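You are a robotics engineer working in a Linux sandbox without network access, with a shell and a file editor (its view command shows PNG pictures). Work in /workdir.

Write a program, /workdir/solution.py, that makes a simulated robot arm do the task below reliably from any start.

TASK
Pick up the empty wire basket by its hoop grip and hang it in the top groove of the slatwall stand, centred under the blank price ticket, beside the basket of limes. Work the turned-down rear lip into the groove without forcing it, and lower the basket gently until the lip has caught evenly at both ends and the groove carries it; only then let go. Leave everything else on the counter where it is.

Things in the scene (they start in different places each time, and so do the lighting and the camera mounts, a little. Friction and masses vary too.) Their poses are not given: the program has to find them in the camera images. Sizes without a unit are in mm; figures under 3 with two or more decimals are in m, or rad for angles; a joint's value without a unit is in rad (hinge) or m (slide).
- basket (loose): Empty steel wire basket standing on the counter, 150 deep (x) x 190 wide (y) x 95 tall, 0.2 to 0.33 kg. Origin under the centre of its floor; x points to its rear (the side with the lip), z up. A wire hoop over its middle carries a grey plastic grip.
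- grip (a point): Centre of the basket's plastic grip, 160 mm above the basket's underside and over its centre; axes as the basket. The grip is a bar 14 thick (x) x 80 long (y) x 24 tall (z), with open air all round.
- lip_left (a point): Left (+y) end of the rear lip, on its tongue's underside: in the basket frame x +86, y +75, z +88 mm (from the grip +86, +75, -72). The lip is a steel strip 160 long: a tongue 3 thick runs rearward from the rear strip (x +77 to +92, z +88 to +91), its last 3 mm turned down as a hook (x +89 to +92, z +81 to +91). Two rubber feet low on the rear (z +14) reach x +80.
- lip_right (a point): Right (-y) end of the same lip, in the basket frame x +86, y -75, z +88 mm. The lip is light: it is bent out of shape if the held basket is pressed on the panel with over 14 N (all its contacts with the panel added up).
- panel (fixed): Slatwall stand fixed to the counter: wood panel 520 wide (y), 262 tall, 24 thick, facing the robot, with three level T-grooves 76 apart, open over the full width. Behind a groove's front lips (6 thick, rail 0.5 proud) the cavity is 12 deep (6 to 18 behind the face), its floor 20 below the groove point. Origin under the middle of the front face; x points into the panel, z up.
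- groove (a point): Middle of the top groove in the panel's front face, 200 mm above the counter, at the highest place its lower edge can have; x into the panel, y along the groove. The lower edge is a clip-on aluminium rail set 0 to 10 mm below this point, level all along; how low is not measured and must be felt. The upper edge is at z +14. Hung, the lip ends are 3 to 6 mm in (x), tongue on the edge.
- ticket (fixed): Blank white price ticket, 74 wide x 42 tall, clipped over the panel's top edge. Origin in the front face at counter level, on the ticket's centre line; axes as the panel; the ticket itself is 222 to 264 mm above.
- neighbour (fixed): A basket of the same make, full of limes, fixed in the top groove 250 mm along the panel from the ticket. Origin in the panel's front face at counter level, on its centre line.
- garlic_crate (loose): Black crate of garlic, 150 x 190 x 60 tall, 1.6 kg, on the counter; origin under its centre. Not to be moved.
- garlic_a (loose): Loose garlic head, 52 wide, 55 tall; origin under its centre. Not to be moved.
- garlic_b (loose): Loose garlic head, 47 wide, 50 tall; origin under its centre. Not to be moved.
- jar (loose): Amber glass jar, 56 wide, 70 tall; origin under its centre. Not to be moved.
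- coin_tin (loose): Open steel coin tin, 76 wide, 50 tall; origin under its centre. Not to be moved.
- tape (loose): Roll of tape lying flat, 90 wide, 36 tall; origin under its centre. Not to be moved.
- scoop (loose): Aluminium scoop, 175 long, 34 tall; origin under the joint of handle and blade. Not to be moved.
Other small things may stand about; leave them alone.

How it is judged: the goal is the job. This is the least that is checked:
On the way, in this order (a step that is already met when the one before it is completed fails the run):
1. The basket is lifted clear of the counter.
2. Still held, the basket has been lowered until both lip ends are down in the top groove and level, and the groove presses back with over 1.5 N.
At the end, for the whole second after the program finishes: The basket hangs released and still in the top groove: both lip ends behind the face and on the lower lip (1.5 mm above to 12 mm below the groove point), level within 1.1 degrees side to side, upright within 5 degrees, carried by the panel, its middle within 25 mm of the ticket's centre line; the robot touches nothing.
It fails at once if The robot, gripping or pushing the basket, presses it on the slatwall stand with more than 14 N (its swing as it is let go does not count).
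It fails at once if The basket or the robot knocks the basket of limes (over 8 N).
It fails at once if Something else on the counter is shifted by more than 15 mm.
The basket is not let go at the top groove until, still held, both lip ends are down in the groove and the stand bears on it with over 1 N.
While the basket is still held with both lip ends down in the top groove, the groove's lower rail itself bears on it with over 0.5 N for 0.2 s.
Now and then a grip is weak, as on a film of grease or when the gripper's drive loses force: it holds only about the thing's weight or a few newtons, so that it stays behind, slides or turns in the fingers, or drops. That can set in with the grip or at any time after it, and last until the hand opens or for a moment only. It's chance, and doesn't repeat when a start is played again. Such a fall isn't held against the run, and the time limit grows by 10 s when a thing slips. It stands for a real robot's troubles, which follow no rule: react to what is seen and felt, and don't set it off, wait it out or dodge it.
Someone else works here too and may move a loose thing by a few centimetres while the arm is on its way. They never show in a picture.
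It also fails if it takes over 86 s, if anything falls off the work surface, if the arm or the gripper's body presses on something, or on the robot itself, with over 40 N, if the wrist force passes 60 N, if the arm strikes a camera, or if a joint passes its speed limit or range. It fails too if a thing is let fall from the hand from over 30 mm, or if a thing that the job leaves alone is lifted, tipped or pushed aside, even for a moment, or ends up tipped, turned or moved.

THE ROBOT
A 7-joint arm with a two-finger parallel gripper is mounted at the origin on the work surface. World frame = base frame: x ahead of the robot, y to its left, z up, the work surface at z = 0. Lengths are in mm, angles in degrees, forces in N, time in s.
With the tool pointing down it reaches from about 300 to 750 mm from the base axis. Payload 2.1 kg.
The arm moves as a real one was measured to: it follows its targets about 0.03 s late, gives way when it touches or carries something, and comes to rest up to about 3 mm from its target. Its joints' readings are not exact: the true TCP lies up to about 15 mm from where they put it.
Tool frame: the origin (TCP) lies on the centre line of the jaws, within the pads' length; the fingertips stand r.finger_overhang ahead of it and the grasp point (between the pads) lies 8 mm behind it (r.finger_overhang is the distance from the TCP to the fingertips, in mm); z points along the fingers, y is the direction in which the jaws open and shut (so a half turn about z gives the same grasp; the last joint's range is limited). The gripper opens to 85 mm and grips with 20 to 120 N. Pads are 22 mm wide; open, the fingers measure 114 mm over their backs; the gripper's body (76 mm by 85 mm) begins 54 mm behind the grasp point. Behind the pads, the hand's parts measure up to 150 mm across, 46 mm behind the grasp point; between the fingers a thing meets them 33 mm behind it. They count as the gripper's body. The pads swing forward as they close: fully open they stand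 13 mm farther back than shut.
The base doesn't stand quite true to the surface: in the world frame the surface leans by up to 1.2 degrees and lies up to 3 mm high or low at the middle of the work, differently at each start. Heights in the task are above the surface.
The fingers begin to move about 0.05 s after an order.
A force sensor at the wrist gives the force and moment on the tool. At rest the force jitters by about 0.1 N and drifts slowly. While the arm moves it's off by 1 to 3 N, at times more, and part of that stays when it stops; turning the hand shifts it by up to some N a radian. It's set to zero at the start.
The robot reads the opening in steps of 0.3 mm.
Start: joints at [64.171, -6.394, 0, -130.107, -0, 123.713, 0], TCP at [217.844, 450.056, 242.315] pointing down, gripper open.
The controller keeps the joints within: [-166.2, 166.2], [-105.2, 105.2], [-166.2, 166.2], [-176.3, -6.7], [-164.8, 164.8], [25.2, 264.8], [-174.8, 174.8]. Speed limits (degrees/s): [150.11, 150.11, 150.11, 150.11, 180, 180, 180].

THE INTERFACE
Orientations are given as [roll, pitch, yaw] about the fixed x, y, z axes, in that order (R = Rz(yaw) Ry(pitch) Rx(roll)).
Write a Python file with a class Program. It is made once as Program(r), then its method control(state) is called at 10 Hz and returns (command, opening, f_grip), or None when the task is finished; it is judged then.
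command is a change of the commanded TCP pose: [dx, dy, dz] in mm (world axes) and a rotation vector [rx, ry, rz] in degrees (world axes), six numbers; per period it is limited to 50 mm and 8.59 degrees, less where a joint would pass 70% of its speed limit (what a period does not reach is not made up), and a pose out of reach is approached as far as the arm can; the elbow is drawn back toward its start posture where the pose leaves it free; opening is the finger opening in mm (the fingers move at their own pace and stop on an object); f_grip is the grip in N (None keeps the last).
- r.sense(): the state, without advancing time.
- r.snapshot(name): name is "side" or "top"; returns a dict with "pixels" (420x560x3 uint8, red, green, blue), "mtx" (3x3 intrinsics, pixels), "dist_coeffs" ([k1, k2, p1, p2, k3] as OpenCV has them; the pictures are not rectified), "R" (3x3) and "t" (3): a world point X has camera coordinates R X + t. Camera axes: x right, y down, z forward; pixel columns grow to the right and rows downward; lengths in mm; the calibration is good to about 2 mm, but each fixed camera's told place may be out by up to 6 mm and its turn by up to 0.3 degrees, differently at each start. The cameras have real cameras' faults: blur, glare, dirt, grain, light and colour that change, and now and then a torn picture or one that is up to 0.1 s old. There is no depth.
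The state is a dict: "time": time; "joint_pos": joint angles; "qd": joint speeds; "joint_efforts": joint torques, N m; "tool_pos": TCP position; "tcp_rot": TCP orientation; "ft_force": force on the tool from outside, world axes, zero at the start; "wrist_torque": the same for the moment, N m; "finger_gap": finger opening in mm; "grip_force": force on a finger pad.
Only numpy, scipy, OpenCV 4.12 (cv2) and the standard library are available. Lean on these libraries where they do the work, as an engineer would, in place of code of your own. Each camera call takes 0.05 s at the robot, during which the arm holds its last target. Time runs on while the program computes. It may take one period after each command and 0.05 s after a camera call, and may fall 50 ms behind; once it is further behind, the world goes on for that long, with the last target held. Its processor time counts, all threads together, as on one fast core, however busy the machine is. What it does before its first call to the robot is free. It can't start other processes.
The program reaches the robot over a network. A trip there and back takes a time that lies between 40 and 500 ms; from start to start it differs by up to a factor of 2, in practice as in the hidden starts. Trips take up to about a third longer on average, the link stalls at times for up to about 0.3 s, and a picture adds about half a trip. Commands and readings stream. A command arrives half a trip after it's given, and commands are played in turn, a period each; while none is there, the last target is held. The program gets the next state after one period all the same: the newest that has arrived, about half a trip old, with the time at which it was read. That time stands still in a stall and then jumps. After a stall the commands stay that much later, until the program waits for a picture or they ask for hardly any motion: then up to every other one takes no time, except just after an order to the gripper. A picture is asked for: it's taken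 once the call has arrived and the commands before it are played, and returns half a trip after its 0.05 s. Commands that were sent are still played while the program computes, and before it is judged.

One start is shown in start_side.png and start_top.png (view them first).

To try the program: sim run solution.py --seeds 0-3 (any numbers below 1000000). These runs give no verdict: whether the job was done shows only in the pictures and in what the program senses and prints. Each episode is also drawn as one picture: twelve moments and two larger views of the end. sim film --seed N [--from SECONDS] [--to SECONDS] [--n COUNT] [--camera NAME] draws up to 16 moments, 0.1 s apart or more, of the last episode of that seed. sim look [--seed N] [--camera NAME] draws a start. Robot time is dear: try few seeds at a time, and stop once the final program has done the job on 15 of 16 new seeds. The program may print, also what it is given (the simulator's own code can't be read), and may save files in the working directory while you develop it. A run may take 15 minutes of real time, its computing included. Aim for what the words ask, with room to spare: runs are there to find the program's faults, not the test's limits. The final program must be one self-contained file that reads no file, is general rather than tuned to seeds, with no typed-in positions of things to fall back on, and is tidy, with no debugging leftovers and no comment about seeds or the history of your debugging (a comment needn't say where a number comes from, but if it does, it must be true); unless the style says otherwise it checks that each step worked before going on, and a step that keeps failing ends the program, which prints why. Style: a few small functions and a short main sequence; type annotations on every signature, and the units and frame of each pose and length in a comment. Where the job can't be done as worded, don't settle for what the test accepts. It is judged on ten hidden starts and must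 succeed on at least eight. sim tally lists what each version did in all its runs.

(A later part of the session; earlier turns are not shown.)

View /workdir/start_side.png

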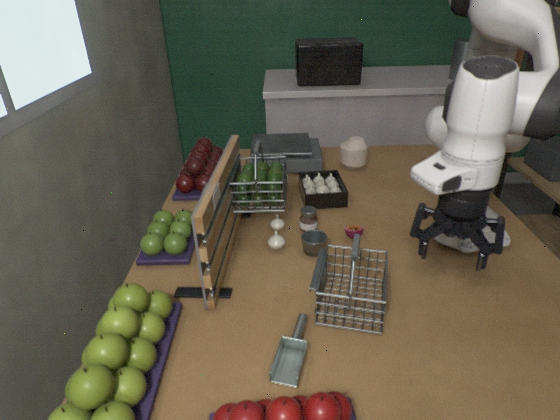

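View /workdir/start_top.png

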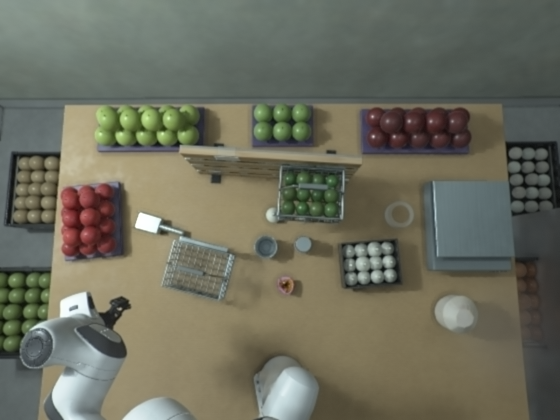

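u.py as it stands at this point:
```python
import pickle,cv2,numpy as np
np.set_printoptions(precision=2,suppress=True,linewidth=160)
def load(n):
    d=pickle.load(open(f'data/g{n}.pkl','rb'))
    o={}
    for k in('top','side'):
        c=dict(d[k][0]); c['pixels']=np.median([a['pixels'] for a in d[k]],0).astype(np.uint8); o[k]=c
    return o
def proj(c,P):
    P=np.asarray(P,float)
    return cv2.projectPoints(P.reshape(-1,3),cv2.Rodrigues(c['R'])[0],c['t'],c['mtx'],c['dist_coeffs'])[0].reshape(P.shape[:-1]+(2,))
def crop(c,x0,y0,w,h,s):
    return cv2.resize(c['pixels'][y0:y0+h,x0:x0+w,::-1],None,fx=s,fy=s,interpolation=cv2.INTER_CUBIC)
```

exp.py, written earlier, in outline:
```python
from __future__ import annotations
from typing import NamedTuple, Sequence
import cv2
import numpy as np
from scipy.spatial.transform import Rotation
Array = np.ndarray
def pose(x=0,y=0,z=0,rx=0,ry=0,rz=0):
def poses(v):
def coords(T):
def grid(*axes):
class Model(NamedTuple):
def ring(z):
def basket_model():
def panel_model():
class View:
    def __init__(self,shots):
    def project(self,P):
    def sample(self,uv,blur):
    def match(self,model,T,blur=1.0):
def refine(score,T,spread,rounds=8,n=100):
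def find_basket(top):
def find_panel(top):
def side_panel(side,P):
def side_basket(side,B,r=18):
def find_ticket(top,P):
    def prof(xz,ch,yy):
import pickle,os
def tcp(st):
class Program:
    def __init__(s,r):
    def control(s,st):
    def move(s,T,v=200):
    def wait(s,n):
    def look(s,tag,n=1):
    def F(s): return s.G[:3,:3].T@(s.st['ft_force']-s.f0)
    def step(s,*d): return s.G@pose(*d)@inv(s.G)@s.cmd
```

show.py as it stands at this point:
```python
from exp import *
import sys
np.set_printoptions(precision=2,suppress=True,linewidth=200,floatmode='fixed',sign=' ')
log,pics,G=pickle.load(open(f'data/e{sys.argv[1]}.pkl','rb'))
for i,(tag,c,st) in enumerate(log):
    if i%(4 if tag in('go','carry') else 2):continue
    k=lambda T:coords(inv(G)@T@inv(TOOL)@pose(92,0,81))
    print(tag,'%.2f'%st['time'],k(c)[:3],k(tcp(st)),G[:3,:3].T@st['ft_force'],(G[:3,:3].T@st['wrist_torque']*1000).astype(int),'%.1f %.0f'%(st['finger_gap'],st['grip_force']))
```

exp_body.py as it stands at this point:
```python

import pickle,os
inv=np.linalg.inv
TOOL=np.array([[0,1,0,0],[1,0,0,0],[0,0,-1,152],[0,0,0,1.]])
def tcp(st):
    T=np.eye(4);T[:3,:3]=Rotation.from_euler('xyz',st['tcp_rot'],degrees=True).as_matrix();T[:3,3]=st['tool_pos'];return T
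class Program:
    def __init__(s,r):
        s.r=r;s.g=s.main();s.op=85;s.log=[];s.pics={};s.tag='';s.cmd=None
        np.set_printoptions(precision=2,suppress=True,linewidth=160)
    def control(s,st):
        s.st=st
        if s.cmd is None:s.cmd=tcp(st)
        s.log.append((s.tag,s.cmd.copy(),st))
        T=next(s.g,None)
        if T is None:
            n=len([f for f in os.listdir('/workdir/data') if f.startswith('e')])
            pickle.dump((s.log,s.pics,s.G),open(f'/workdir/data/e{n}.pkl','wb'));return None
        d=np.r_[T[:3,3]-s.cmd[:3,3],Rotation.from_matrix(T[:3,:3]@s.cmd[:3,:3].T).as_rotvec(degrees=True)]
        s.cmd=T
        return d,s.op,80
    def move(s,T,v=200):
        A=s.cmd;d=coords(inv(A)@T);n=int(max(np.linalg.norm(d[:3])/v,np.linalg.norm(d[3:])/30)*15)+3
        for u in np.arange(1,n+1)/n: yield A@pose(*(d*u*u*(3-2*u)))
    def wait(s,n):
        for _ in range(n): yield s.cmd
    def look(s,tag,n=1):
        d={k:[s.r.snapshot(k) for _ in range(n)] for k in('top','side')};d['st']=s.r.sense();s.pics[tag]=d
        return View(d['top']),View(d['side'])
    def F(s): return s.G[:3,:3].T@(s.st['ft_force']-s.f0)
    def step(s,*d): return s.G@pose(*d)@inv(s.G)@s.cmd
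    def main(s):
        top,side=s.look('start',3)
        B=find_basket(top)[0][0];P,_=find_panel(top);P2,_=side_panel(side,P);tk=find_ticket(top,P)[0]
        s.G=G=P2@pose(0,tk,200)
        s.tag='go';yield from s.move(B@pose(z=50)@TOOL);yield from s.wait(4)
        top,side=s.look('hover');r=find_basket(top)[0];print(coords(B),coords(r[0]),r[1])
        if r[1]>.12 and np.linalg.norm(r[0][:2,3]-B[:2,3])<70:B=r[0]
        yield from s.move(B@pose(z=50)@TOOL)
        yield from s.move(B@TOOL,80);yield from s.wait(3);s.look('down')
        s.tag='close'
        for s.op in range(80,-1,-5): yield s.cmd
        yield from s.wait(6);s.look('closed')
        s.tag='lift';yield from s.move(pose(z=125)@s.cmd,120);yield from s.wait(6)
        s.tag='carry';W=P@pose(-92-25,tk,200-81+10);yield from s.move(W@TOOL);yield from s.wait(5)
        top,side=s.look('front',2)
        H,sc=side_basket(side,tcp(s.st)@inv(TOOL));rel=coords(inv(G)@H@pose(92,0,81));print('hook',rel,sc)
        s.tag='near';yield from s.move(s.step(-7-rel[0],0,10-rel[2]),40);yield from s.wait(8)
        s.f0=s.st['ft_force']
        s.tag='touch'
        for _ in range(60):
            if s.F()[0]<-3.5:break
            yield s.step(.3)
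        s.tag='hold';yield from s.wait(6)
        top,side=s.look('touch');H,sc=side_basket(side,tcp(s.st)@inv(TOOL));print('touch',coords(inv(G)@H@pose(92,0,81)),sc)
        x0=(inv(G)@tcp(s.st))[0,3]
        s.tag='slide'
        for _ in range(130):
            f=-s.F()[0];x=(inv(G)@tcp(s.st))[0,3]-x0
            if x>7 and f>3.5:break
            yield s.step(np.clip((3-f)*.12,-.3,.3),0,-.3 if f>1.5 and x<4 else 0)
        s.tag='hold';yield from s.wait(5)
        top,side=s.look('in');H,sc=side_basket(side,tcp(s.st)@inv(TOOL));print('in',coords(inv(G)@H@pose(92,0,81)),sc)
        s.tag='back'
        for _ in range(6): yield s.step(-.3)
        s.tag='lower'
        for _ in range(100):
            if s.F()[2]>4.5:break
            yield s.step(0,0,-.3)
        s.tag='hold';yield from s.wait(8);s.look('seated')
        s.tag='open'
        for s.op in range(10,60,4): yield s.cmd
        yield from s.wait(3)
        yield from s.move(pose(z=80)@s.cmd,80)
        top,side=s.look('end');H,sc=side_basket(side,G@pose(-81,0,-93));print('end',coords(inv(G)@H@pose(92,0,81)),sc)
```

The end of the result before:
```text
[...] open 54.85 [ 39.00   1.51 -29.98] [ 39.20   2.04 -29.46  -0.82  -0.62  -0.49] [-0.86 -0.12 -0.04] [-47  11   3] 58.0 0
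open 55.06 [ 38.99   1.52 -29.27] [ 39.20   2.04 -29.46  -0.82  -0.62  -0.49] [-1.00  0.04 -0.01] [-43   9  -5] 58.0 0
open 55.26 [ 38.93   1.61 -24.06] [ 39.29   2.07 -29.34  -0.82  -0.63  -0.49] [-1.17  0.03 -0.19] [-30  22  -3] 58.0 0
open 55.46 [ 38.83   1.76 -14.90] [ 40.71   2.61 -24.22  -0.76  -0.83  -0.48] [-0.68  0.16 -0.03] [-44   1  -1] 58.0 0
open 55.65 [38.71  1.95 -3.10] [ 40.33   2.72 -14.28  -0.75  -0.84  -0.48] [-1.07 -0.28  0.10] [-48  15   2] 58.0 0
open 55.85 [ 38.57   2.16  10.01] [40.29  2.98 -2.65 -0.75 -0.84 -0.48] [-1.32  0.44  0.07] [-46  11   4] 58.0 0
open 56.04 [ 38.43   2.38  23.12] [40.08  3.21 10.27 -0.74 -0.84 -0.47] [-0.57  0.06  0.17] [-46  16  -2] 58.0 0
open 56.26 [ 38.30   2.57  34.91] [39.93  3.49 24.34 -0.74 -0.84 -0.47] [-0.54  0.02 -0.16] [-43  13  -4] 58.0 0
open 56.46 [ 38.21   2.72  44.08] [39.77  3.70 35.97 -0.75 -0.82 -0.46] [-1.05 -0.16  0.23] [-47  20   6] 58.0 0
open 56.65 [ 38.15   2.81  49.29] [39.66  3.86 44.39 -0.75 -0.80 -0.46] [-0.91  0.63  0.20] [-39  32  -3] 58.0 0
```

```bash
cd /workdir; cat > pv.py <<'E'
from u import *
import sys
log,pics,G=pickle.load(open(f'data/e{sys.argv[1]}.pkl','rb'))
rows=[]
for k in('top','side'):
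    r=[]
    for t in sys.argv[2:]:
        c=pics[t][k][0];u=proj(c,pics[t]['st']['tool_pos']-[0,0,40])
        r.append(cv2.resize(cv2.getRectSubPix(c['pixels'][...,::-1].copy(),(170,200),tuple(np.round(u)+.5)),None,fx=2.6,fy=2.6,interpolation=cv2.INTER_CUBIC))
    rows.append(np.hstack(r))
cv2.imwrite('pics/z.png',np.vstack(rows))
E
python3 pv.py 0 hover down closed front
```

View /workdir/pics/z.png

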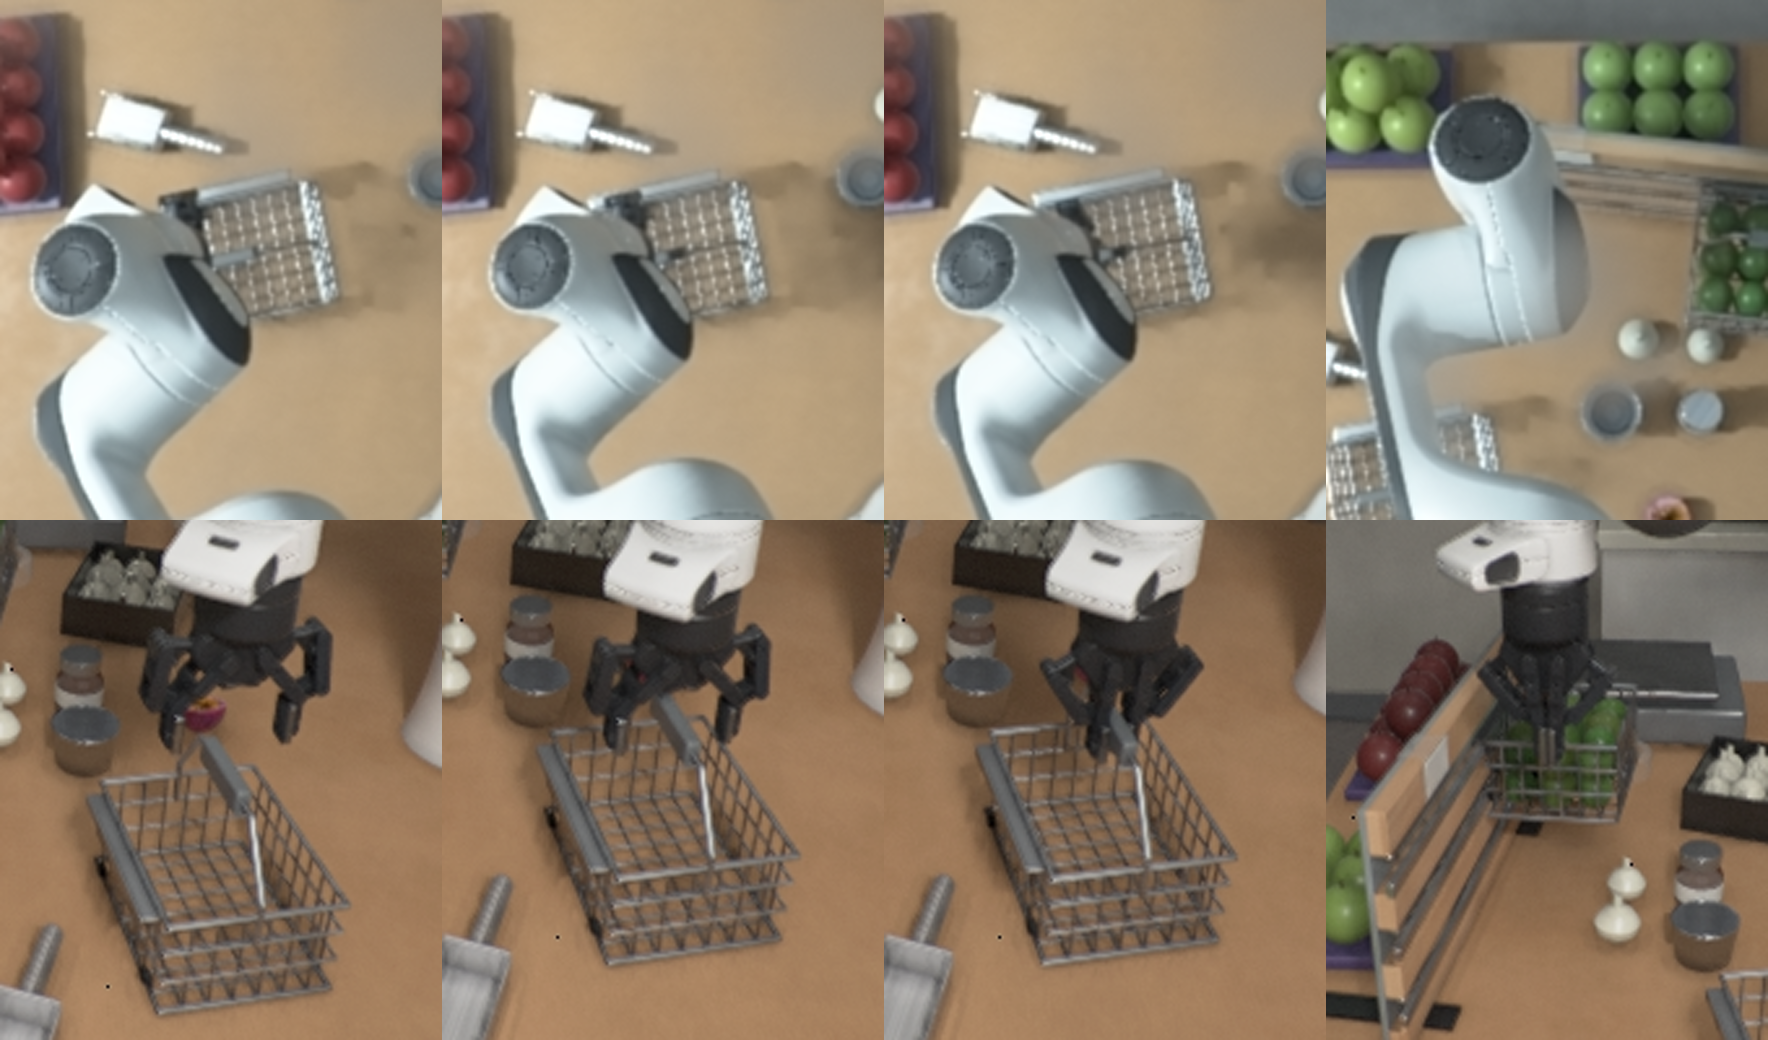

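```bash
cd /workdir; sed -i "s/        if T is None:/        if T is None or st['finger_gap']<5:/" exp_body.py; cat vis.py exp_body.py > exp.py; sim run exp.py --seeds 0; sim run exp.py --seeds 5
cat > show.py <<'E'
from exp import *
import sys
log,pics,G=pickle.load(open(f'data/e{sys.argv[1]}.pkl','rb'))
f=lambda a,p=1:' '.join('%.*f'%(p,x) for x in a)
for i,(tag,c,st) in enumerate(log):
    if i%(12 if tag in('go','carry','near') else 6 if tag in ('close','lift','open') else 3):continue
    k=lambda T:coords(inv(G)@T@inv(TOOL)@pose(92,0,81))
    print(tag,'%.1f'%st['time'],f(k(c)[[0,2]]),'|',f(k(tcp(st))[[0,2,3,4,5]]),'| F',f(G[:3,:3].T@st['ft_force']),'| M',f(G[:3,:3].T@st['wrist_torque']*1000,0),'| %.1f %.0f'%(st['finger_gap'],st['grip_force']))
E
python3 show.py 1; python3 show.py 2
```

```text
seed 0: ran (52.75 s, 2.48 s of it while the program computed)
  peaks (forces smoothed over 0.04 s; joint_speed as a share of its limit): {'wrist_N': 4.31, 'joint_speed': 0.22}
  printed:
    [346.45 304.     0.     0.     0.    12.25] [346.77 304.13   0.     0.     0.    11.97] 0.16472144424915314
    hook [-18.83   5.11  11.95  -1.86  -0.83   0.81] 0.2289283722639084
    touch [10.05 -0.14 -3.77  0.2   0.37 -0.57] 0.21351368725299835
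    in [14.24  2.57  6.85 -1.71  0.91 -0.24] 0.22156237065792084
    end [10.02 -6.22 -5.2   2.02 -1.14 -2.04] 0.22059205174446106
seed 0 drawn, picture: /workdir/pics/film_10_0.png
1 run
seed 5: ran (53.49 s, 2.52 s of it while the program computed)
  peaks (forces smoothed over 0.04 s; joint_speed as a share of its limit): {'wrist_N': 4.43, 'joint_speed': 0.18}
  printed:
    [ 355.84 -280.16    0.      0.      0.     -3.82] [356.94 238.76   0.     0.     0.     3.18] 0.11246857792139053
    hook [-33.08   0.01   4.11   0.02   0.23  -0.72] 0.24636904895305634
    touch [-0.06 -2.03  4.49  0.89  1.39 -0.51] 0.20654135942459106
    in [11.61  0.99  6.01 -0.39  0.92  0.19] 0.2042483240365982
    end [11.07 -1.53 -0.06  0.56 -1.3  -0.52] 0.19559763371944427
seed 5 drawn, picture: /workdir/pics/film_11_5.png
1 run
 0.0 -439.2 -38.0 | -439.2 -38.0 -0.9 -0.8 -19.3 | F 0.0 0.0 0.0 | M -2 -2 -3 | 85.4 0
go 3.9 -351.7 -59.0 | -368.7 -54.6 -1.1 -0.6 -2.2 | F -0.6 0.5 -0.4 | M -4 29 -1 | 85.1 0
go 5.1 -293.9 -75.0 | -293.1 -74.2 -1.0 -0.5 18.6 | F -1.3 -0.5 -0.2 | M -71 11 -6 | 85.1 0
go 7.2 -293.2 -106.1 | -292.7 -93.2 -1.1 -0.5 18.4 | F -1.4 -0.1 0.0 | M -46 29 -1 | 85.1 0
close 9.1 -293.0 -125.0 | -292.1 -124.2 -1.1 -0.6 18.4 | F -1.5 -0.4 0.2 | M -52 33 4 | 75.0 0
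close 9.7 -293.0 -125.0 | -292.1 -124.2 -1.1 -0.6 18.4 | F -1.5 -0.5 0.1 | M -56 33 -7 | 45.4 0
close 10.3 -293.0 -125.0 | -292.4 -124.3 -1.1 -0.5 18.4 | F -1.5 -0.4 0.1 | M -43 32 4 | 15.4 0
close 10.9 -293.0 -125.0 | -291.9 -123.6 -1.0 -0.7 18.4 | F -2.3 -0.2 1.2 | M -48 84 -9 | 13.2 78
lift 12.2 -293.2 -101.4 | -291.9 -117.8 -1.1 -0.6 18.4 | F -1.4 -0.6 -3.8 | M -45 43 -6 | 13.2 78
lift 12.8 -293.8 -42.0 | -292.5 -62.6 -0.9 -0.6 18.4 | F -1.7 -0.0 -3.2 | M -24 30 -13 | 13.2 78
lift 13.4 -294.3 -1.1 | -293.0 -10.2 -1.0 -0.6 18.4 | F -1.7 -0.2 -3.0 | M -27 54 -9 | 13.2 78
lift 14.0 -294.3 0.0 | -293.1 -1.8 -1.1 -0.6 18.4 | F -1.5 -0.3 -3.3 | M -30 28 1 | 13.2 78
carry 14.6 -267.0 1.0 | -282.9 -0.8 -1.0 -0.6 17.5 | F -1.9 -0.3 -2.8 | M -8 93 5 | 13.2 78
carry 15.8 -92.3 7.2 | -118.2 4.6 -1.0 -0.9 6.3 | F -1.2 0.0 -2.8 | M -27 33 -4 | 13.2 78
carry 17.0 -16.5 10.0 | -15.9 8.0 -1.0 -0.7 -0.5 | F -0.7 -0.2 -3.0 | M -24 5 0 | 13.2 78
near 19.4 -4.6 8.0 | -4.4 6.0 -0.8 -0.7 -0.5 | F -1.1 0.2 -3.2 | M -25 9 7 | 13.2 78
touch 20.0 -4.3 8.0 | -4.3 5.9 -0.8 -0.7 -0.4 | F -1.0 0.2 -2.9 | M -32 5 -1 | 13.2 78
touch 20.3 -3.4 8.0 | -4.0 6.2 -0.8 -0.7 -0.4 | F -0.9 0.1 -2.9 | M -34 16 -10 | 13.2 78
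touch 20.6 -2.5 8.0 | -3.0 6.1 -0.8 -0.7 -0.4 | F -0.5 -0.0 -3.2 | M -32 4 8 | 13.2 78
touch 20.9 -1.6 8.0 | -2.2 6.2 -0.8 -0.7 -0.4 | F -1.0 0.1 -3.3 | M -30 8 1 | 13.2 78
touch 21.2 -0.7 8.0 | -1.2 6.2 -0.8 -0.7 -0.4 | F -0.9 0.1 -2.9 | M -24 21 -4 | 13.2 78
touch 21.5 0.2 8.0 | -0.3 6.2 -0.8 -0.7 -0.4 | F -1.0 0.3 -3.1 | M -28 12 -3 | 13.2 78
touch 21.8 1.1 8.0 | 0.5 6.2 -0.8 -0.7 -0.4 | F -0.7 0.5 -3.1 | M -21 10 -10 | 13.2 78
touch 22.1 2.0 8.0 | 1.5 6.2 -0.8 -0.7 -0.4 | F -0.8 0.3 -3.0 | M -22 25 -2 | 13.2 78
touch 22.4 2.9 8.0 | 2.1 6.1 -0.8 -0.7 -0.4 | F -0.9 0.3 -3.1 | M -30 19 -4 | 13.2 78
touch 22.7 3.8 8.0 | 2.9 6.2 -0.8 -0.7 -0.4 | F -0.9 0.2 -3.2 | M -38 11 7 | 13.2 78
touch 23.0 4.7 8.0 | 3.8 6.2 -0.8 -0.7 -0.4 | F -0.9 0.0 -2.9 | M -34 13 -1 | 13.2 78
touch 23.3 5.6 8.0 | 4.7 6.2 -0.8 -0.7 -0.4 | F -0.9 0.2 -3.1 | M -23 16 1 | 13.2 78
touch 23.6 6.5 8.0 | 5.6 6.1 -0.8 -0.7 -0.4 | F -0.9 -0.0 -3.1 | M -31 27 3 | 13.2 78
touch 23.9 7.4 8.0 | 5.9 6.0 -0.8 -0.6 -0.4 | F -1.6 0.0 -2.9 | M -42 247 44 | 13.2 78
touch 24.1 8.3 8.0 | 5.9 5.9 -0.8 -0.6 -0.4 | F -2.0 -0.1 -3.2 | M -48 335 68 | 13.2 78
touch 24.5 9.2 8.0 | 6.2 5.7 -0.8 -0.5 -0.4 | F -3.1 -0.2 -2.7 | M -74 682 137 | 13.2 78
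touch 24.8 10.1 8.0 | 8.2 5.5 -0.9 -0.5 -0.4 | F -0.6 0.1 -3.6 | M -59 55 3 | 13.2 78
touch 25.1 11.0 8.0 | 9.0 5.5 -0.8 -0.5 -0.4 | F -1.1 0.1 -3.9 | M -82 105 -1 | 13.2 78
touch 25.4 11.9 8.0 | 10.2 5.5 -0.8 -0.6 -0.4 | F -1.0 0.2 -3.7 | M -83 108 15 | 13.2 78
touch 25.7 12.8 8.0 | 11.3 5.5 -0.8 -0.6 -0.4 | F -1.1 0.2 -3.4 | M -79 123 9 | 13.2 78
hold 26.0 13.4 8.0 | 12.3 5.5 -0.8 -0.6 -0.5 | F -1.1 0.0 -3.3 | M -68 119 13 | 13.2 78
hold 26.3 13.4 8.0 | 13.1 5.5 -0.8 -0.6 -0.5 | F -1.0 -0.1 -3.7 | M -84 104 13 | 13.2 78
slide 27.4 13.7 8.0 | 13.2 5.5 -0.8 -0.6 -0.5 | F -1.1 -0.1 -3.8 | M -85 67 -4 | 13.2 78
slide 27.7 14.6 8.0 | 13.7 5.5 -0.8 -0.6 -0.5 | F -1.2 -0.1 -3.9 | M -89 116 13 | 13.2 78
slide 28.0 15.5 8.0 | 14.6 5.6 -0.8 -0.6 -0.5 | F -1.3 0.1 -3.6 | M -92 117 11 | 13.2 78
slide 28.3 16.4 8.0 | 15.5 5.6 -0.8 -0.6 -0.5 | F -1.1 0.2 -3.7 | M -83 104 1 | 13.2 78
slide 28.4 17.3 8.0 | 15.8 5.6 -0.8 -0.6 -0.5 | F -1.2 0.1 -3.6 | M -81 105 3 | 13.2 78
slide 28.9 18.2 8.0 | 16.8 5.6 -0.8 -0.6 -0.5 | F -0.9 0.2 -3.7 | M -80 111 10 | 13.2 78
slide 29.2 19.1 8.0 | 17.8 5.6 -0.8 -0.6 -0.5 | F -1.0 -0.1 -3.8 | M -80 92 15 | 13.2 78
slide 29.5 20.0 8.0 | 18.6 5.6 -0.8 -0.6 -0.5 | F -1.3 0.2 -3.8 | M -73 163 19 | 13.2 78
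slide 29.8 20.8 8.0 | 18.9 5.6 -0.9 -0.6 -0.5 | F -1.9 -0.0 -3.2 | M -106 404 45 | 13.2 78
slide 30.1 21.5 8.0 | 19.2 5.7 -0.9 -0.5 -0.5 | F -2.5 -0.1 -2.6 | M -130 610 77 | 13.2 78
slide 30.4 21.9 8.0 | 19.4 5.8 -0.9 -0.4 -0.5 | F -2.8 -0.2 -2.4 | M -152 775 98 | 13.2 78
slide 30.7 22.3 8.0 | 19.7 5.8 -0.9 -0.4 -0.5 | F -3.4 -0.3 -2.0 | M -157 915 114 | 13.2 78
slide 31.0 22.4 8.0 | 19.8 5.8 -0.9 -0.4 -0.5 | F -3.6 -0.5 -1.8 | M -178 992 123 | 13.2 78
slide 31.3 22.6 8.0 | 19.8 5.9 -0.9 -0.3 -0.5 | F -3.5 -0.4 -1.6 | M -182 1028 124 | 13.2 78
slide 31.6 22.7 8.0 | 19.9 5.9 -0.9 -0.3 -0.5 | F -3.8 -0.5 -1.7 | M -187 1062 134 | 13.2 78
slide 31.8 22.7 8.0 | 19.9 5.9 -0.9 -0.3 -0.5 | F -3.7 -0.5 -1.5 | M -196 1076 139 | 13.2 78
slide 32.2 22.8 8.0 | 19.9 5.9 -0.9 -0.3 -0.5 | F -3.8 -0.5 -1.5 | M -199 1106 136 | 13.2 78
slide 32.5 22.8 8.0 | 20.0 5.9 -0.9 -0.3 -0.5 | F -3.8 -0.5 -1.5 | M -216 1109 139 | 13.2 78
slide 32.8 22.9 8.0 | 20.0 5.9 -0.9 -0.3 -0.5 | F -3.9 -0.5 -1.4 | M -207 1123 133 | 13.2 78
slide 33.1 22.9 8.0 | 20.0 5.9 -0.9 -0.3 -0.5 | F -3.9 -0.5 -1.3 | M -214 1125 136 | 13.2 78
slide 33.4 22.9 8.0 | 20.0 5.9 -0.9 -0.3 -0.5 | F -3.9 -0.5 -1.3 | M -221 1117 139 | 13.2 78
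slide 33.7 22.9 8.0 | 20.0 5.9 -0.9 -0.3 -0.5 | F -3.9 -0.5 -1.4 | M -212 1125 142 | 13.2 78
slide 34.0 22.9 8.0 | 20.0 5.9 -0.9 -0.3 -0.5 | F -4.0 -0.5 -1.4 | M -210 1125 146 | 13.2 78
slide 34.3 22.9 8.0 | 20.0 5.9 -0.9 -0.3 -0.5 | F -3.8 -0.5 -1.3 | M -210 1124 147 | 13.2 78
slide 34.6 22.9 8.0 | 20.0 5.9 -0.9 -0.3 -0.5 | F -3.9 -0.6 -1.4 | M -215 1121 141 | 13.2 78
slide 34.9 22.9 8.0 | 20.0 5.9 -0.9 -0.3 -0.5 | F -3.8 -0.5 -1.4 | M -204 1129 136 | 13.2 78
slide 35.2 22.9 8.0 | 20.0 5.9 -0.9 -0.3 -0.5 | F -3.9 -0.6 -1.3 | M -219 1133 146 | 13.2 78
slide 35.5 22.9 8.0 | 20.0 5.9 -0.9 -0.3 -0.5 | F -3.9 -0.6 -1.3 | M -219 1144 142 | 13.2 78
slide 35.8 22.9 8.0 | 20.0 5.9 -0.9 -0.3 -0.5 | F -4.0 -0.6 -1.3 | M -219 1134 137 | 13.2 78
slide 36.1 22.9 8.0 | 20.0 5.9 -0.9 -0.3 -0.5 | F -3.9 -0.6 -1.4 | M -224 1142 137 | 13.2 78
slide 36.4 22.9 8.0 | 20.0 5.9 -0.9 -0.3 -0.5 | F -3.9 -0.6 -1.3 | M -222 1144 146 | 13.2 78
slide 36.7 22.9 8.0 | 20.0 5.9 -0.9 -0.3 -0.5 | F -4.0 -0.5 -1.3 | M -229 1137 137 | 13.2 78
slide 37.0 22.9 8.0 | 20.0 5.9 -0.9 -0.3 -0.5 | F -3.9 -0.6 -1.3 | M -221 1136 136 | 13.2 78
slide 37.3 22.8 8.0 | 20.0 5.9 -0.9 -0.3 -0.5 | F -4.0 -0.6 -1.3 | M -228 1138 140 | 13.2 78
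slide 37.6 22.8 8.0 | 20.0 5.9 -0.9 -0.3 -0.5 | F -3.9 -0.7 -1.3 | M -224 1131 140 | 13.2 78
slide 37.9 22.8 8.0 | 20.0 5.9 -0.9 -0.3 -0.5 | F -3.9 -0.7 -1.3 | M -220 1134 134 | 13.2 78
slide 38.2 22.8 8.0 | 20.0 5.9 -0.9 -0.3 -0.5 | F -3.9 -0.8 -1.3 | M -224 1127 146 | 13.2 78
slide 38.5 22.8 8.0 | 20.0 5.9 -0.9 -0.3 -0.5 | F -3.8 -0.7 -1.3 | M -225 1121 138 | 13.2 78
slide 38.8 22.9 8.0 | 20.0 5.9 -0.9 -0.3 -0.5 | F -3.9 -0.7 -1.3 | M -219 1134 143 | 13.2 78
slide 39.1 22.9 8.0 | 20.0 5.9 -0.9 -0.3 -0.5 | F -3.9 -0.6 -1.3 | M -227 1136 134 | 13.2 78
slide 39.4 22.9 8.0 | 20.0 5.9 -0.9 -0.3 -0.5 | F -3.9 -0.6 -1.3 | M -220 1133 132 | 13.2 78
slide 39.7 22.9 8.0 | 20.0 5.9 -0.9 -0.3 -0.5 | F -3.9 -0.5 -1.3 | M -218 1129 147 | 13.2 78
slide 40.0 22.9 8.0 | 20.0 5.9 -0.9 -0.3 -0.5 | F -3.9 -0.6 -1.2 | M -218 1126 138 | 13.2 78
slide 40.3 22.9 8.0 | 20.0 5.9 -0.9 -0.3 -0.5 | F -4.0 -0.7 -1.3 | M -214 1132 135 | 13.2 78
hold 40.6 22.9 8.0 | 20.0 5.9 -0.9 -0.3 -0.5 | F -4.0 -0.5 -1.2 | M -217 1129 144 | 13.2 78
back 41.6 22.6 8.0 | 20.0 5.9 -0.9 -0.3 -0.5 | F -3.9 -0.4 -1.4 | M -211 1122 142 | 13.2 78
back 41.9 21.7 8.0 | 20.0 5.9 -0.9 -0.3 -0.5 | F -3.8 -0.8 -1.1 | M -247 1086 133 | 13.2 78
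lower 42.2 21.1 7.7 | 19.9 5.9 -0.9 -0.3 -0.4 | F -3.4 -0.7 -1.4 | M -258 973 103 | 13.2 78
lower 42.5 21.1 6.8 | 19.6 5.4 -0.9 -0.3 -0.4 | F -2.8 -0.4 -1.8 | M -125 659 88 | 13.2 78
lower 42.8 21.1 5.9 | 19.6 4.6 -0.9 -0.3 -0.4 | F -2.4 0.0 -1.7 | M -54 620 98 | 13.2 78
lower 43.1 21.1 5.0 | 19.6 3.8 -0.9 -0.3 -0.4 | F -2.4 0.1 -1.9 | M -17 587 96 | 13.2 78
lower 43.4 21.1 4.1 | 19.6 3.1 -0.9 -0.3 -0.4 | F -2.5 0.2 -2.1 | M 9 554 96 | 13.2 78
lower 43.7 21.1 3.2 | 19.5 2.3 -0.9 -0.3 -0.4 | F -2.6 0.3 -2.0 | M 29 528 81 | 13.2 78
lower 44.0 21.1 2.3 | 19.6 1.5 -0.9 -0.3 -0.4 | F -2.3 -0.2 -2.0 | M 25 499 91 | 13.2 78
lower 44.3 21.1 1.4 | 19.6 0.9 -0.9 -0.4 -0.4 | F -2.6 -0.0 -2.3 | M 24 477 80 | 13.2 78
lower 44.6 21.1 0.5 | 19.9 -0.1 -0.9 -0.4 -0.4 | F -1.7 0.1 -2.6 | M 28 339 -25 | 13.2 78
lower 44.9 21.1 -0.4 | 20.0 -0.7 -0.9 -0.4 -0.4 | F -2.3 0.3 -1.6 | M -14 439 -59 | 13.2 78
lower 45.2 21.1 -1.3 | 19.9 -1.0 -0.9 -0.4 -0.4 | F -2.8 -0.3 -0.3 | M -66 536 -86 | 13.2 78
lower 45.5 21.1 -2.2 | 19.9 -1.2 -0.9 -0.4 -0.4 | F -3.3 -0.4 0.9 | M -74 659 -89 | 13.2 78
hold 45.8 21.1 -2.8 | 19.8 -1.5 -0.9 -0.4 -0.5 | F -3.9 -0.6 2.3 | M -101 795 -91 | 13.2 79
hold 46.1 21.1 -2.8 | 19.8 -1.6 -0.9 -0.4 -0.5 | F -4.2 -0.5 3.0 | M -106 850 -106 | 13.2 79
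hold 46.4 21.1 -2.8 | 19.8 -1.7 -0.9 -0.4 -0.5 | F -4.2 -0.6 2.9 | M -111 849 -107 | 13.2 79
open 47.4 21.1 -2.8 | 19.8 -1.7 -0.9 -0.4 -0.5 | F -4.2 -0.5 2.9 | M -107 854 -100 | 13.2 79
open 48.0 21.1 -2.8 | 21.4 -2.8 -0.9 -0.7 -0.4 | F -0.7 0.3 0.2 | M -29 4 4 | 30.0 0
open 48.6 21.1 -2.8 | 21.4 -2.7 -0.9 -0.7 -0.4 | F -0.8 0.1 0.1 | M -48 14 0 | 54.0 0
open 49.1 21.0 7.3 | 22.6 -0.8 -0.8 -0.8 -0.4 | F -1.2 0.3 0.0 | M -40 15 3 | 58.0 0
open 49.8 20.6 43.9 | 22.4 31.3 -0.8 -0.9 -0.4 | F -0.9 -0.3 0.1 | M -50 21 5 | 58.0 0
open 50.4 20.3 74.5 | 21.9 67.6 -0.8 -0.8 -0.4 | F -0.7 0.2 0.2 | M -38 12 -11 | 58.0 0
 0.0 -421.7 -31.8 | -421.7 -31.8 -0.6 -0.3 -22.8 | F 0.0 0.0 0.0 | M -1 2 3 | 85.4 0
go 3.7 -400.6 -35.3 | -407.0 -34.2 -0.7 -0.2 -21.2 | F 0.3 0.5 0.1 | M 6 9 9 | 85.1 0
go 4.9 -351.5 -43.7 | -360.8 -42.0 -0.5 -0.3 -15.9 | F -0.5 0.6 -0.1 | M -7 -8 9 | 85.1 0
go 6.1 -295.2 -53.5 | -305.0 -50.9 -0.4 -0.5 -9.2 | F -0.0 0.2 -0.1 | M -34 -7 15 | 85.1 0
go 7.3 -251.3 -61.3 | -257.9 -59.4 -0.7 -0.4 -3.4 | F -0.4 -0.3 0.4 | M -70 -10 5 | 85.1 0
go 8.5 -237.2 -63.9 | -237.4 -63.4 -0.6 -0.3 -0.9 | F 0.0 -0.1 0.0 | M -74 -4 4 | 85.1 0
go 10.7 -237.1 -95.0 | -237.3 -84.2 -0.6 -0.2 -0.8 | F -0.2 -0.3 -0.0 | M -87 -9 11 | 85.1 0
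close 12.5 -237.0 -113.9 | -236.7 -112.7 -0.7 -0.3 -0.8 | F -0.1 -0.3 -0.1 | M -77 -5 3 | 72.5 0
close 13.1 -237.0 -113.9 | -236.8 -112.8 -0.7 -0.2 -0.8 | F -0.2 -0.4 0.0 | M -84 3 5 | 42.6 0
close 13.7 -237.0 -113.9 | -236.0 -112.4 -0.7 -0.3 -0.8 | F -2.4 1.7 9.2 | M 463 68 253 | 13.2 55
close 14.3 -237.0 -113.9 | -235.8 -112.1 -0.7 -0.4 -0.8 | F 0.4 -0.2 0.5 | M -42 -342 61 | 12.9 78
lift 15.5 -237.1 -90.3 | -236.6 -110.3 -0.7 -0.3 -0.9 | F -0.2 -0.5 -3.2 | M -77 11 6 | 12.9 78
lift 16.1 -237.3 -30.9 | -235.7 -59.8 -0.6 -0.5 -0.8 | F -0.2 -0.5 -2.2 | M -68 14 15 | 12.9 78
lift 16.7 -237.5 10.0 | -236.2 -4.1 -0.6 -0.4 -0.8 | F -0.1 -0.6 -2.0 | M -62 -0 15 | 12.9 78
lift 17.3 -237.5 11.1 | -236.8 9.8 -0.7 -0.3 -0.8 | F -0.2 -0.5 -2.3 | M -71 2 10 | 12.9 78
carry 17.9 -214.1 11.5 | -232.9 10.2 -0.6 -0.3 -0.7 | F -0.4 -1.1 -2.1 | M -112 58 14 | 12.9 78
carry 19.1 -71.6 13.4 | -102.8 11.9 -0.4 -0.5 -0.6 | F 0.0 -0.4 -2.6 | M -67 1 4 | 12.9 78
carry 20.3 -28.7 14.0 | -28.1 12.7 -0.5 -0.4 -0.7 | F -0.2 -0.5 -2.1 | M -83 14 19 | 12.9 78
near 22.8 -3.1 19.8 | -4.9 18.2 -0.4 -0.4 -0.6 | F 0.1 -0.3 -2.1 | M -57 -14 7 | 12.9 78
touch 23.9 -1.7 19.9 | -2.0 18.8 -0.7 -0.4 -0.7 | F -0.4 -0.7 -2.1 | M -72 7 16 | 12.9 78
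touch 24.2 -0.8 19.9 | -1.0 18.7 -0.7 -0.4 -0.7 | F -0.3 -0.5 -2.1 | M -74 2 18 | 12.9 78
touch 24.5 0.1 19.9 | -0.1 18.8 -0.7 -0.4 -0.7 | F -0.4 -0.4 -2.3 | M -60 14 19 | 12.9 78
touch 24.9 1.0 19.9 | 0.8 18.8 -0.7 -0.4 -0.8 | F -0.0 -0.6 -2.3 | M -67 -5 15 | 12.9 78
touch 25.1 1.9 19.9 | 1.7 18.8 -0.7 -0.4 -0.8 | F -0.1 -0.7 -2.2 | M -60 -3 25 | 12.9 78
touch 25.4 2.8 19.9 | 2.6 18.8 -0.7 -0.4 -0.8 | F -0.1 -0.5 -2.2 | M -67 6 8 | 12.9 78
touch 25.8 3.7 19.9 | 3.5 18.8 -0.7 -0.4 -0.8 | F -0.3 -0.3 -2.0 | M -62 10 6 | 12.9 78
touch 26.1 4.6 19.9 | 4.1 18.7 -0.7 -0.3 -0.8 | F -0.7 -0.5 -2.0 | M -59 138 42 | 12.9 78
touch 26.4 5.5 19.9 | 4.3 18.5 -0.7 -0.2 -0.7 | F -1.4 -0.4 -1.9 | M -55 372 90 | 12.9 78
touch 26.6 6.4 19.9 | 4.5 18.3 -0.7 -0.2 -0.7 | F -2.0 -0.4 -1.8 | M -56 620 142 | 12.9 78
touch 26.9 7.3 19.9 | 4.7 18.1 -0.7 -0.1 -0.7 | F -2.9 -0.3 -1.4 | M -67 870 182 | 12.9 78
touch 27.2 8.2 19.9 | 4.9 17.9 -0.7 0.0 -0.6 | F -3.7 -0.5 -1.5 | M -68 1113 229 | 12.9 78
hold 27.6 8.5 19.9 | 5.0 17.7 -0.7 0.1 -0.6 | F -4.5 -0.6 -1.4 | M -70 1324 265 | 12.9 78
hold 27.9 8.5 19.9 | 5.0 17.7 -0.7 0.1 -0.6 | F -4.4 -0.6 -1.4 | M -75 1316 265 | 12.9 78
slide 28.8 8.2 19.3 | 5.0 17.7 -0.7 0.1 -0.6 | F -4.5 -0.5 -1.4 | M -76 1333 275 | 12.9 78
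slide 29.1 7.9 18.4 | 5.0 17.2 -0.7 0.2 -0.6 | F -3.5 -0.6 -1.7 | M -60 1039 219 | 12.9 78
slide 29.4 7.9 17.5 | 5.1 16.5 -0.6 0.2 -0.6 | F -1.0 -0.4 -3.6 | M -180 302 -55 | 12.9 78
slide 29.7 8.8 17.5 | 8.1 15.8 -0.6 -0.2 -0.7 | F -0.5 -0.5 -2.5 | M -27 53 13 | 12.9 78
slide 30.0 9.7 17.5 | 8.6 15.9 -0.6 -0.2 -0.7 | F -0.3 -0.6 -2.6 | M -17 93 6 | 12.9 78
slide 30.2 10.6 17.5 | 9.8 15.9 -0.6 -0.3 -0.7 | F -0.2 -0.4 -2.6 | M -1 81 3 | 12.9 78
slide 30.6 11.5 17.5 | 10.9 15.9 -0.6 -0.3 -0.6 | F 0.0 -0.1 -2.5 | M -6 83 -1 | 12.9 78
slide 30.9 12.4 17.5 | 11.9 15.9 -0.6 -0.3 -0.6 | F -0.3 -0.2 -2.5 | M 6 81 -4 | 12.9 78
slide 31.2 13.3 17.5 | 12.8 15.9 -0.6 -0.3 -0.6 | F -0.3 -0.3 -2.6 | M -4 86 -2 | 12.9 78
slide 31.5 14.2 17.5 | 13.7 15.9 -0.6 -0.3 -0.6 | F -0.3 -0.5 -2.7 | M -8 86 -8 | 12.9 78
slide 31.8 15.1 17.5 | 14.6 15.9 -0.6 -0.3 -0.6 | F -0.5 -0.7 -2.7 | M -16 96 4 | 12.9 78
slide 32.1 16.0 17.5 | 15.5 15.9 -0.6 -0.3 -0.6 | F -0.5 -0.6 -2.6 | M -15 107 8 | 12.9 78
slide 32.4 16.9 17.5 | 16.4 15.9 -0.6 -0.3 -0.6 | F -0.3 -0.5 -2.7 | M -27 88 12 | 12.9 78
slide 32.7 17.8 17.5 | 17.3 15.9 -0.6 -0.3 -0.6 | F -0.4 -0.5 -2.5 | M -20 84 -2 | 12.9 78
slide 33.0 18.7 17.5 | 17.6 15.9 -0.6 -0.3 -0.6 | F -1.1 -0.6 -2.4 | M -41 323 44 | 12.9 78
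slide 33.3 19.4 17.5 | 17.9 15.9 -0.6 -0.2 -0.6 | F -1.3 -0.6 -1.8 | M -64 534 75 | 12.9 78
slide 33.6 20.1 17.5 | 18.2 16.0 -0.6 -0.1 -0.6 | F -2.1 -0.8 -1.6 | M -83 715 106 | 12.9 78
slide 33.9 20.5 17.5 | 18.3 16.0 -0.6 -0.1 -0.6 | F -2.3 -0.7 -1.3 | M -103 839 136 | 12.9 78
slide 34.2 20.8 17.5 | 18.4 16.0 -0.6 -0.0 -0.6 | F -2.6 -0.7 -1.0 | M -95 941 141 | 12.9 78
slide 34.5 21.1 17.5 | 18.5 16.0 -0.6 -0.0 -0.6 | F -2.7 -0.8 -1.0 | M -103 1023 145 | 12.9 78
slide 34.8 21.3 17.5 | 18.6 16.1 -0.6 0.0 -0.6 | F -3.0 -0.8 -0.9 | M -116 1080 155 | 12.9 78
slide 35.1 21.4 17.5 | 18.7 16.1 -0.6 0.0 -0.6 | F -3.2 -0.7 -0.7 | M -109 1128 164 | 12.9 78
slide 35.4 21.4 17.5 | 18.7 16.1 -0.6 0.0 -0.6 | F -3.3 -0.7 -0.7 | M -103 1135 158 | 12.9 78
slide 35.7 21.4 17.5 | 18.7 16.1 -0.6 0.0 -0.6 | F -3.3 -0.8 -0.5 | M -95 1151 172 | 12.9 78
slide 36.0 21.5 17.5 | 18.7 16.1 -0.6 0.0 -0.6 | F -3.3 -0.7 -0.6 | M -93 1164 158 | 12.9 78
slide 36.3 21.5 17.5 | 18.7 16.1 -0.6 0.0 -0.6 | F -3.2 -0.6 -0.6 | M -95 1143 167 | 12.9 78
slide 36.6 21.5 17.5 | 18.7 16.1 -0.6 0.0 -0.6 | F -3.3 -0.7 -0.6 | M -94 1168 162 | 12.9 78
slide 36.9 21.6 17.5 | 18.7 16.1 -0.6 0.0 -0.6 | F -3.3 -0.7 -0.5 | M -101 1172 169 | 12.9 78
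slide 37.2 21.6 17.5 | 18.8 16.1 -0.6 0.0 -0.6 | F -3.4 -0.7 -0.5 | M -99 1184 167 | 12.9 78
slide 37.5 21.6 17.5 | 18.8 16.1 -0.6 0.0 -0.6 | F -3.3 -0.8 -0.6 | M -99 1188 182 | 12.9 78
slide 37.8 21.6 17.5 | 18.8 16.1 -0.6 0.0 -0.6 | F -3.4 -0.7 -0.6 | M -89 1186 173 | 12.9 78
slide 38.1 21.6 17.5 | 18.8 16.1 -0.6 0.0 -0.6 | F -3.3 -0.9 -0.6 | M -93 1184 169 | 12.9 78
slide 38.4 21.6 17.5 | 18.8 16.1 -0.6 0.0 -0.6 | F -3.4 -0.8 -0.6 | M -93 1182 160 | 12.9 78
slide 38.7 21.6 17.5 | 18.8 16.1 -0.6 0.0 -0.6 | F -3.5 -0.8 -0.6 | M -92 1181 181 | 12.9 78
slide 39.0 21.6 17.5 | 18.8 16.1 -0.6 0.0 -0.6 | F -3.5 -0.7 -0.6 | M -90 1192 174 | 12.9 78
slide 39.3 21.6 17.5 | 18.8 16.1 -0.6 0.0 -0.6 | F -3.5 -0.8 -0.6 | M -94 1184 177 | 12.9 78
slide 39.6 21.6 17.5 | 18.8 16.1 -0.6 0.0 -0.6 | F -3.4 -0.7 -0.5 | M -94 1188 161 | 12.9 78
slide 39.9 21.6 17.5 | 18.8 16.1 -0.6 0.0 -0.6 | F -3.4 -0.7 -0.6 | M -93 1186 174 | 12.9 78
slide 40.2 21.5 17.5 | 18.8 16.1 -0.6 0.0 -0.6 | F -3.4 -0.8 -0.6 | M -79 1189 173 | 12.9 78
slide 40.5 21.5 17.5 | 18.8 16.1 -0.6 0.0 -0.6 | F -3.5 -0.8 -0.4 | M -104 1184 176 | 12.9 78
slide 40.8 21.5 17.5 | 18.8 16.1 -0.6 0.0 -0.6 | F -3.4 -0.8 -0.5 | M -96 1180 173 | 12.9 78
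slide 41.1 21.5 17.5 | 18.8 16.1 -0.6 0.0 -0.6 | F -3.4 -0.8 -0.4 | M -97 1185 176 | 12.9 78
slide 41.4 21.5 17.5 | 18.8 16.1 -0.6 0.0 -0.6 | F -3.4 -0.8 -0.5 | M -92 1177 174 | 12.9 78
hold 41.7 21.5 17.5 | 18.8 16.1 -0.6 0.0 -0.6 | F -3.4 -0.8 -0.5 | M -84 1189 182 | 12.9 78
hold 42.0 21.5 17.5 | 18.8 16.1 -0.6 0.0 -0.6 | F -3.4 -0.7 -0.4 | M -83 1184 156 | 12.9 78
back 42.9 20.9 17.5 | 18.8 16.1 -0.6 0.0 -0.6 | F -3.5 -0.7 -0.5 | M -81 1173 178 | 12.9 78
back 43.2 20.0 17.5 | 18.7 16.1 -0.6 0.0 -0.6 | F -3.2 -0.6 -0.5 | M -61 1108 167 | 12.9 78
lower 43.5 19.7 16.9 | 18.6 16.0 -0.6 0.1 -0.6 | F -3.0 -0.5 -0.1 | M -31 977 152 | 12.9 79
lower 43.8 19.7 16.0 | 18.4 15.2 -0.6 0.1 -0.6 | F -2.2 -0.4 -0.9 | M -15 673 106 | 12.9 78
lower 44.1 19.7 15.1 | 18.4 14.4 -0.6 0.1 -0.6 | F -2.1 -0.6 -1.0 | M -22 628 116 | 12.9 78
lower 44.4 19.7 14.2 | 18.4 13.6 -0.6 0.0 -0.6 | F -1.8 -0.7 -1.0 | M -37 582 119 | 12.9 78
lower 44.7 19.7 13.3 | 18.3 12.9 -0.6 0.0 -0.6 | F -1.6 -0.6 -1.1 | M -27 537 103 | 12.9 78
lower 45.0 19.7 12.4 | 18.3 12.1 -0.6 0.0 -0.6 | F -1.8 -0.6 -1.1 | M -16 527 95 | 12.9 78
lower 45.3 19.7 11.5 | 18.3 11.3 -0.6 -0.0 -0.6 | F -1.5 -0.4 -1.2 | M -14 475 76 | 12.9 78
lower 45.6 19.7 10.6 | 18.7 10.4 -0.6 -0.1 -0.6 | F -0.5 -0.4 -2.2 | M -122 130 14 | 12.9 78
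lower 45.9 19.7 9.7 | 19.1 9.7 -0.6 -0.1 -0.6 | F -1.2 -0.6 -0.9 | M -57 293 69 | 12.9 78
lower 46.2 19.7 8.8 | 19.1 9.4 -0.6 -0.1 -0.6 | F -1.8 -0.7 0.5 | M -65 392 89 | 12.9 79
lower 46.5 19.7 7.9 | 19.0 9.2 -0.6 -0.1 -0.6 | F -2.3 -1.0 1.8 | M -61 486 113 | 12.9 79
hold 46.8 19.7 7.3 | 19.0 9.0 -0.6 -0.1 -0.6 | F -2.7 -1.2 2.9 | M -56 577 127 | 12.9 79
hold 47.1 19.7 7.3 | 19.0 8.9 -0.6 -0.1 -0.6 | F -2.9 -1.2 3.2 | M -52 614 129 | 12.9 79
hold 47.4 19.7 7.3 | 19.0 8.9 -0.6 -0.1 -0.6 | F -2.9 -1.2 3.2 | M -49 631 130 | 12.9 79
open 48.6 19.7 7.3 | 19.2 7.7 -0.6 -0.2 -0.7 | F -1.0 -0.9 0.2 | M -176 118 6 | 18.5 0
open 49.2 19.7 7.3 | 20.0 7.5 -0.6 -0.3 -0.6 | F -0.5 -0.6 0.2 | M -91 30 20 | 42.6 0
open 49.8 19.7 8.0 | 20.0 7.5 -0.6 -0.3 -0.6 | F -0.7 -0.7 0.3 | M -106 32 4 | 58.0 0
open 50.4 19.6 34.2 | 21.3 23.4 -0.7 -0.5 -0.6 | F -0.5 -0.1 0.3 | M -73 24 5 | 58.0 0
open 51.0 19.4 72.2 | 21.2 61.7 -0.7 -0.5 -0.6 | F -0.4 -0.5 0.1 | M -90 14 13 | 58.0 0
```

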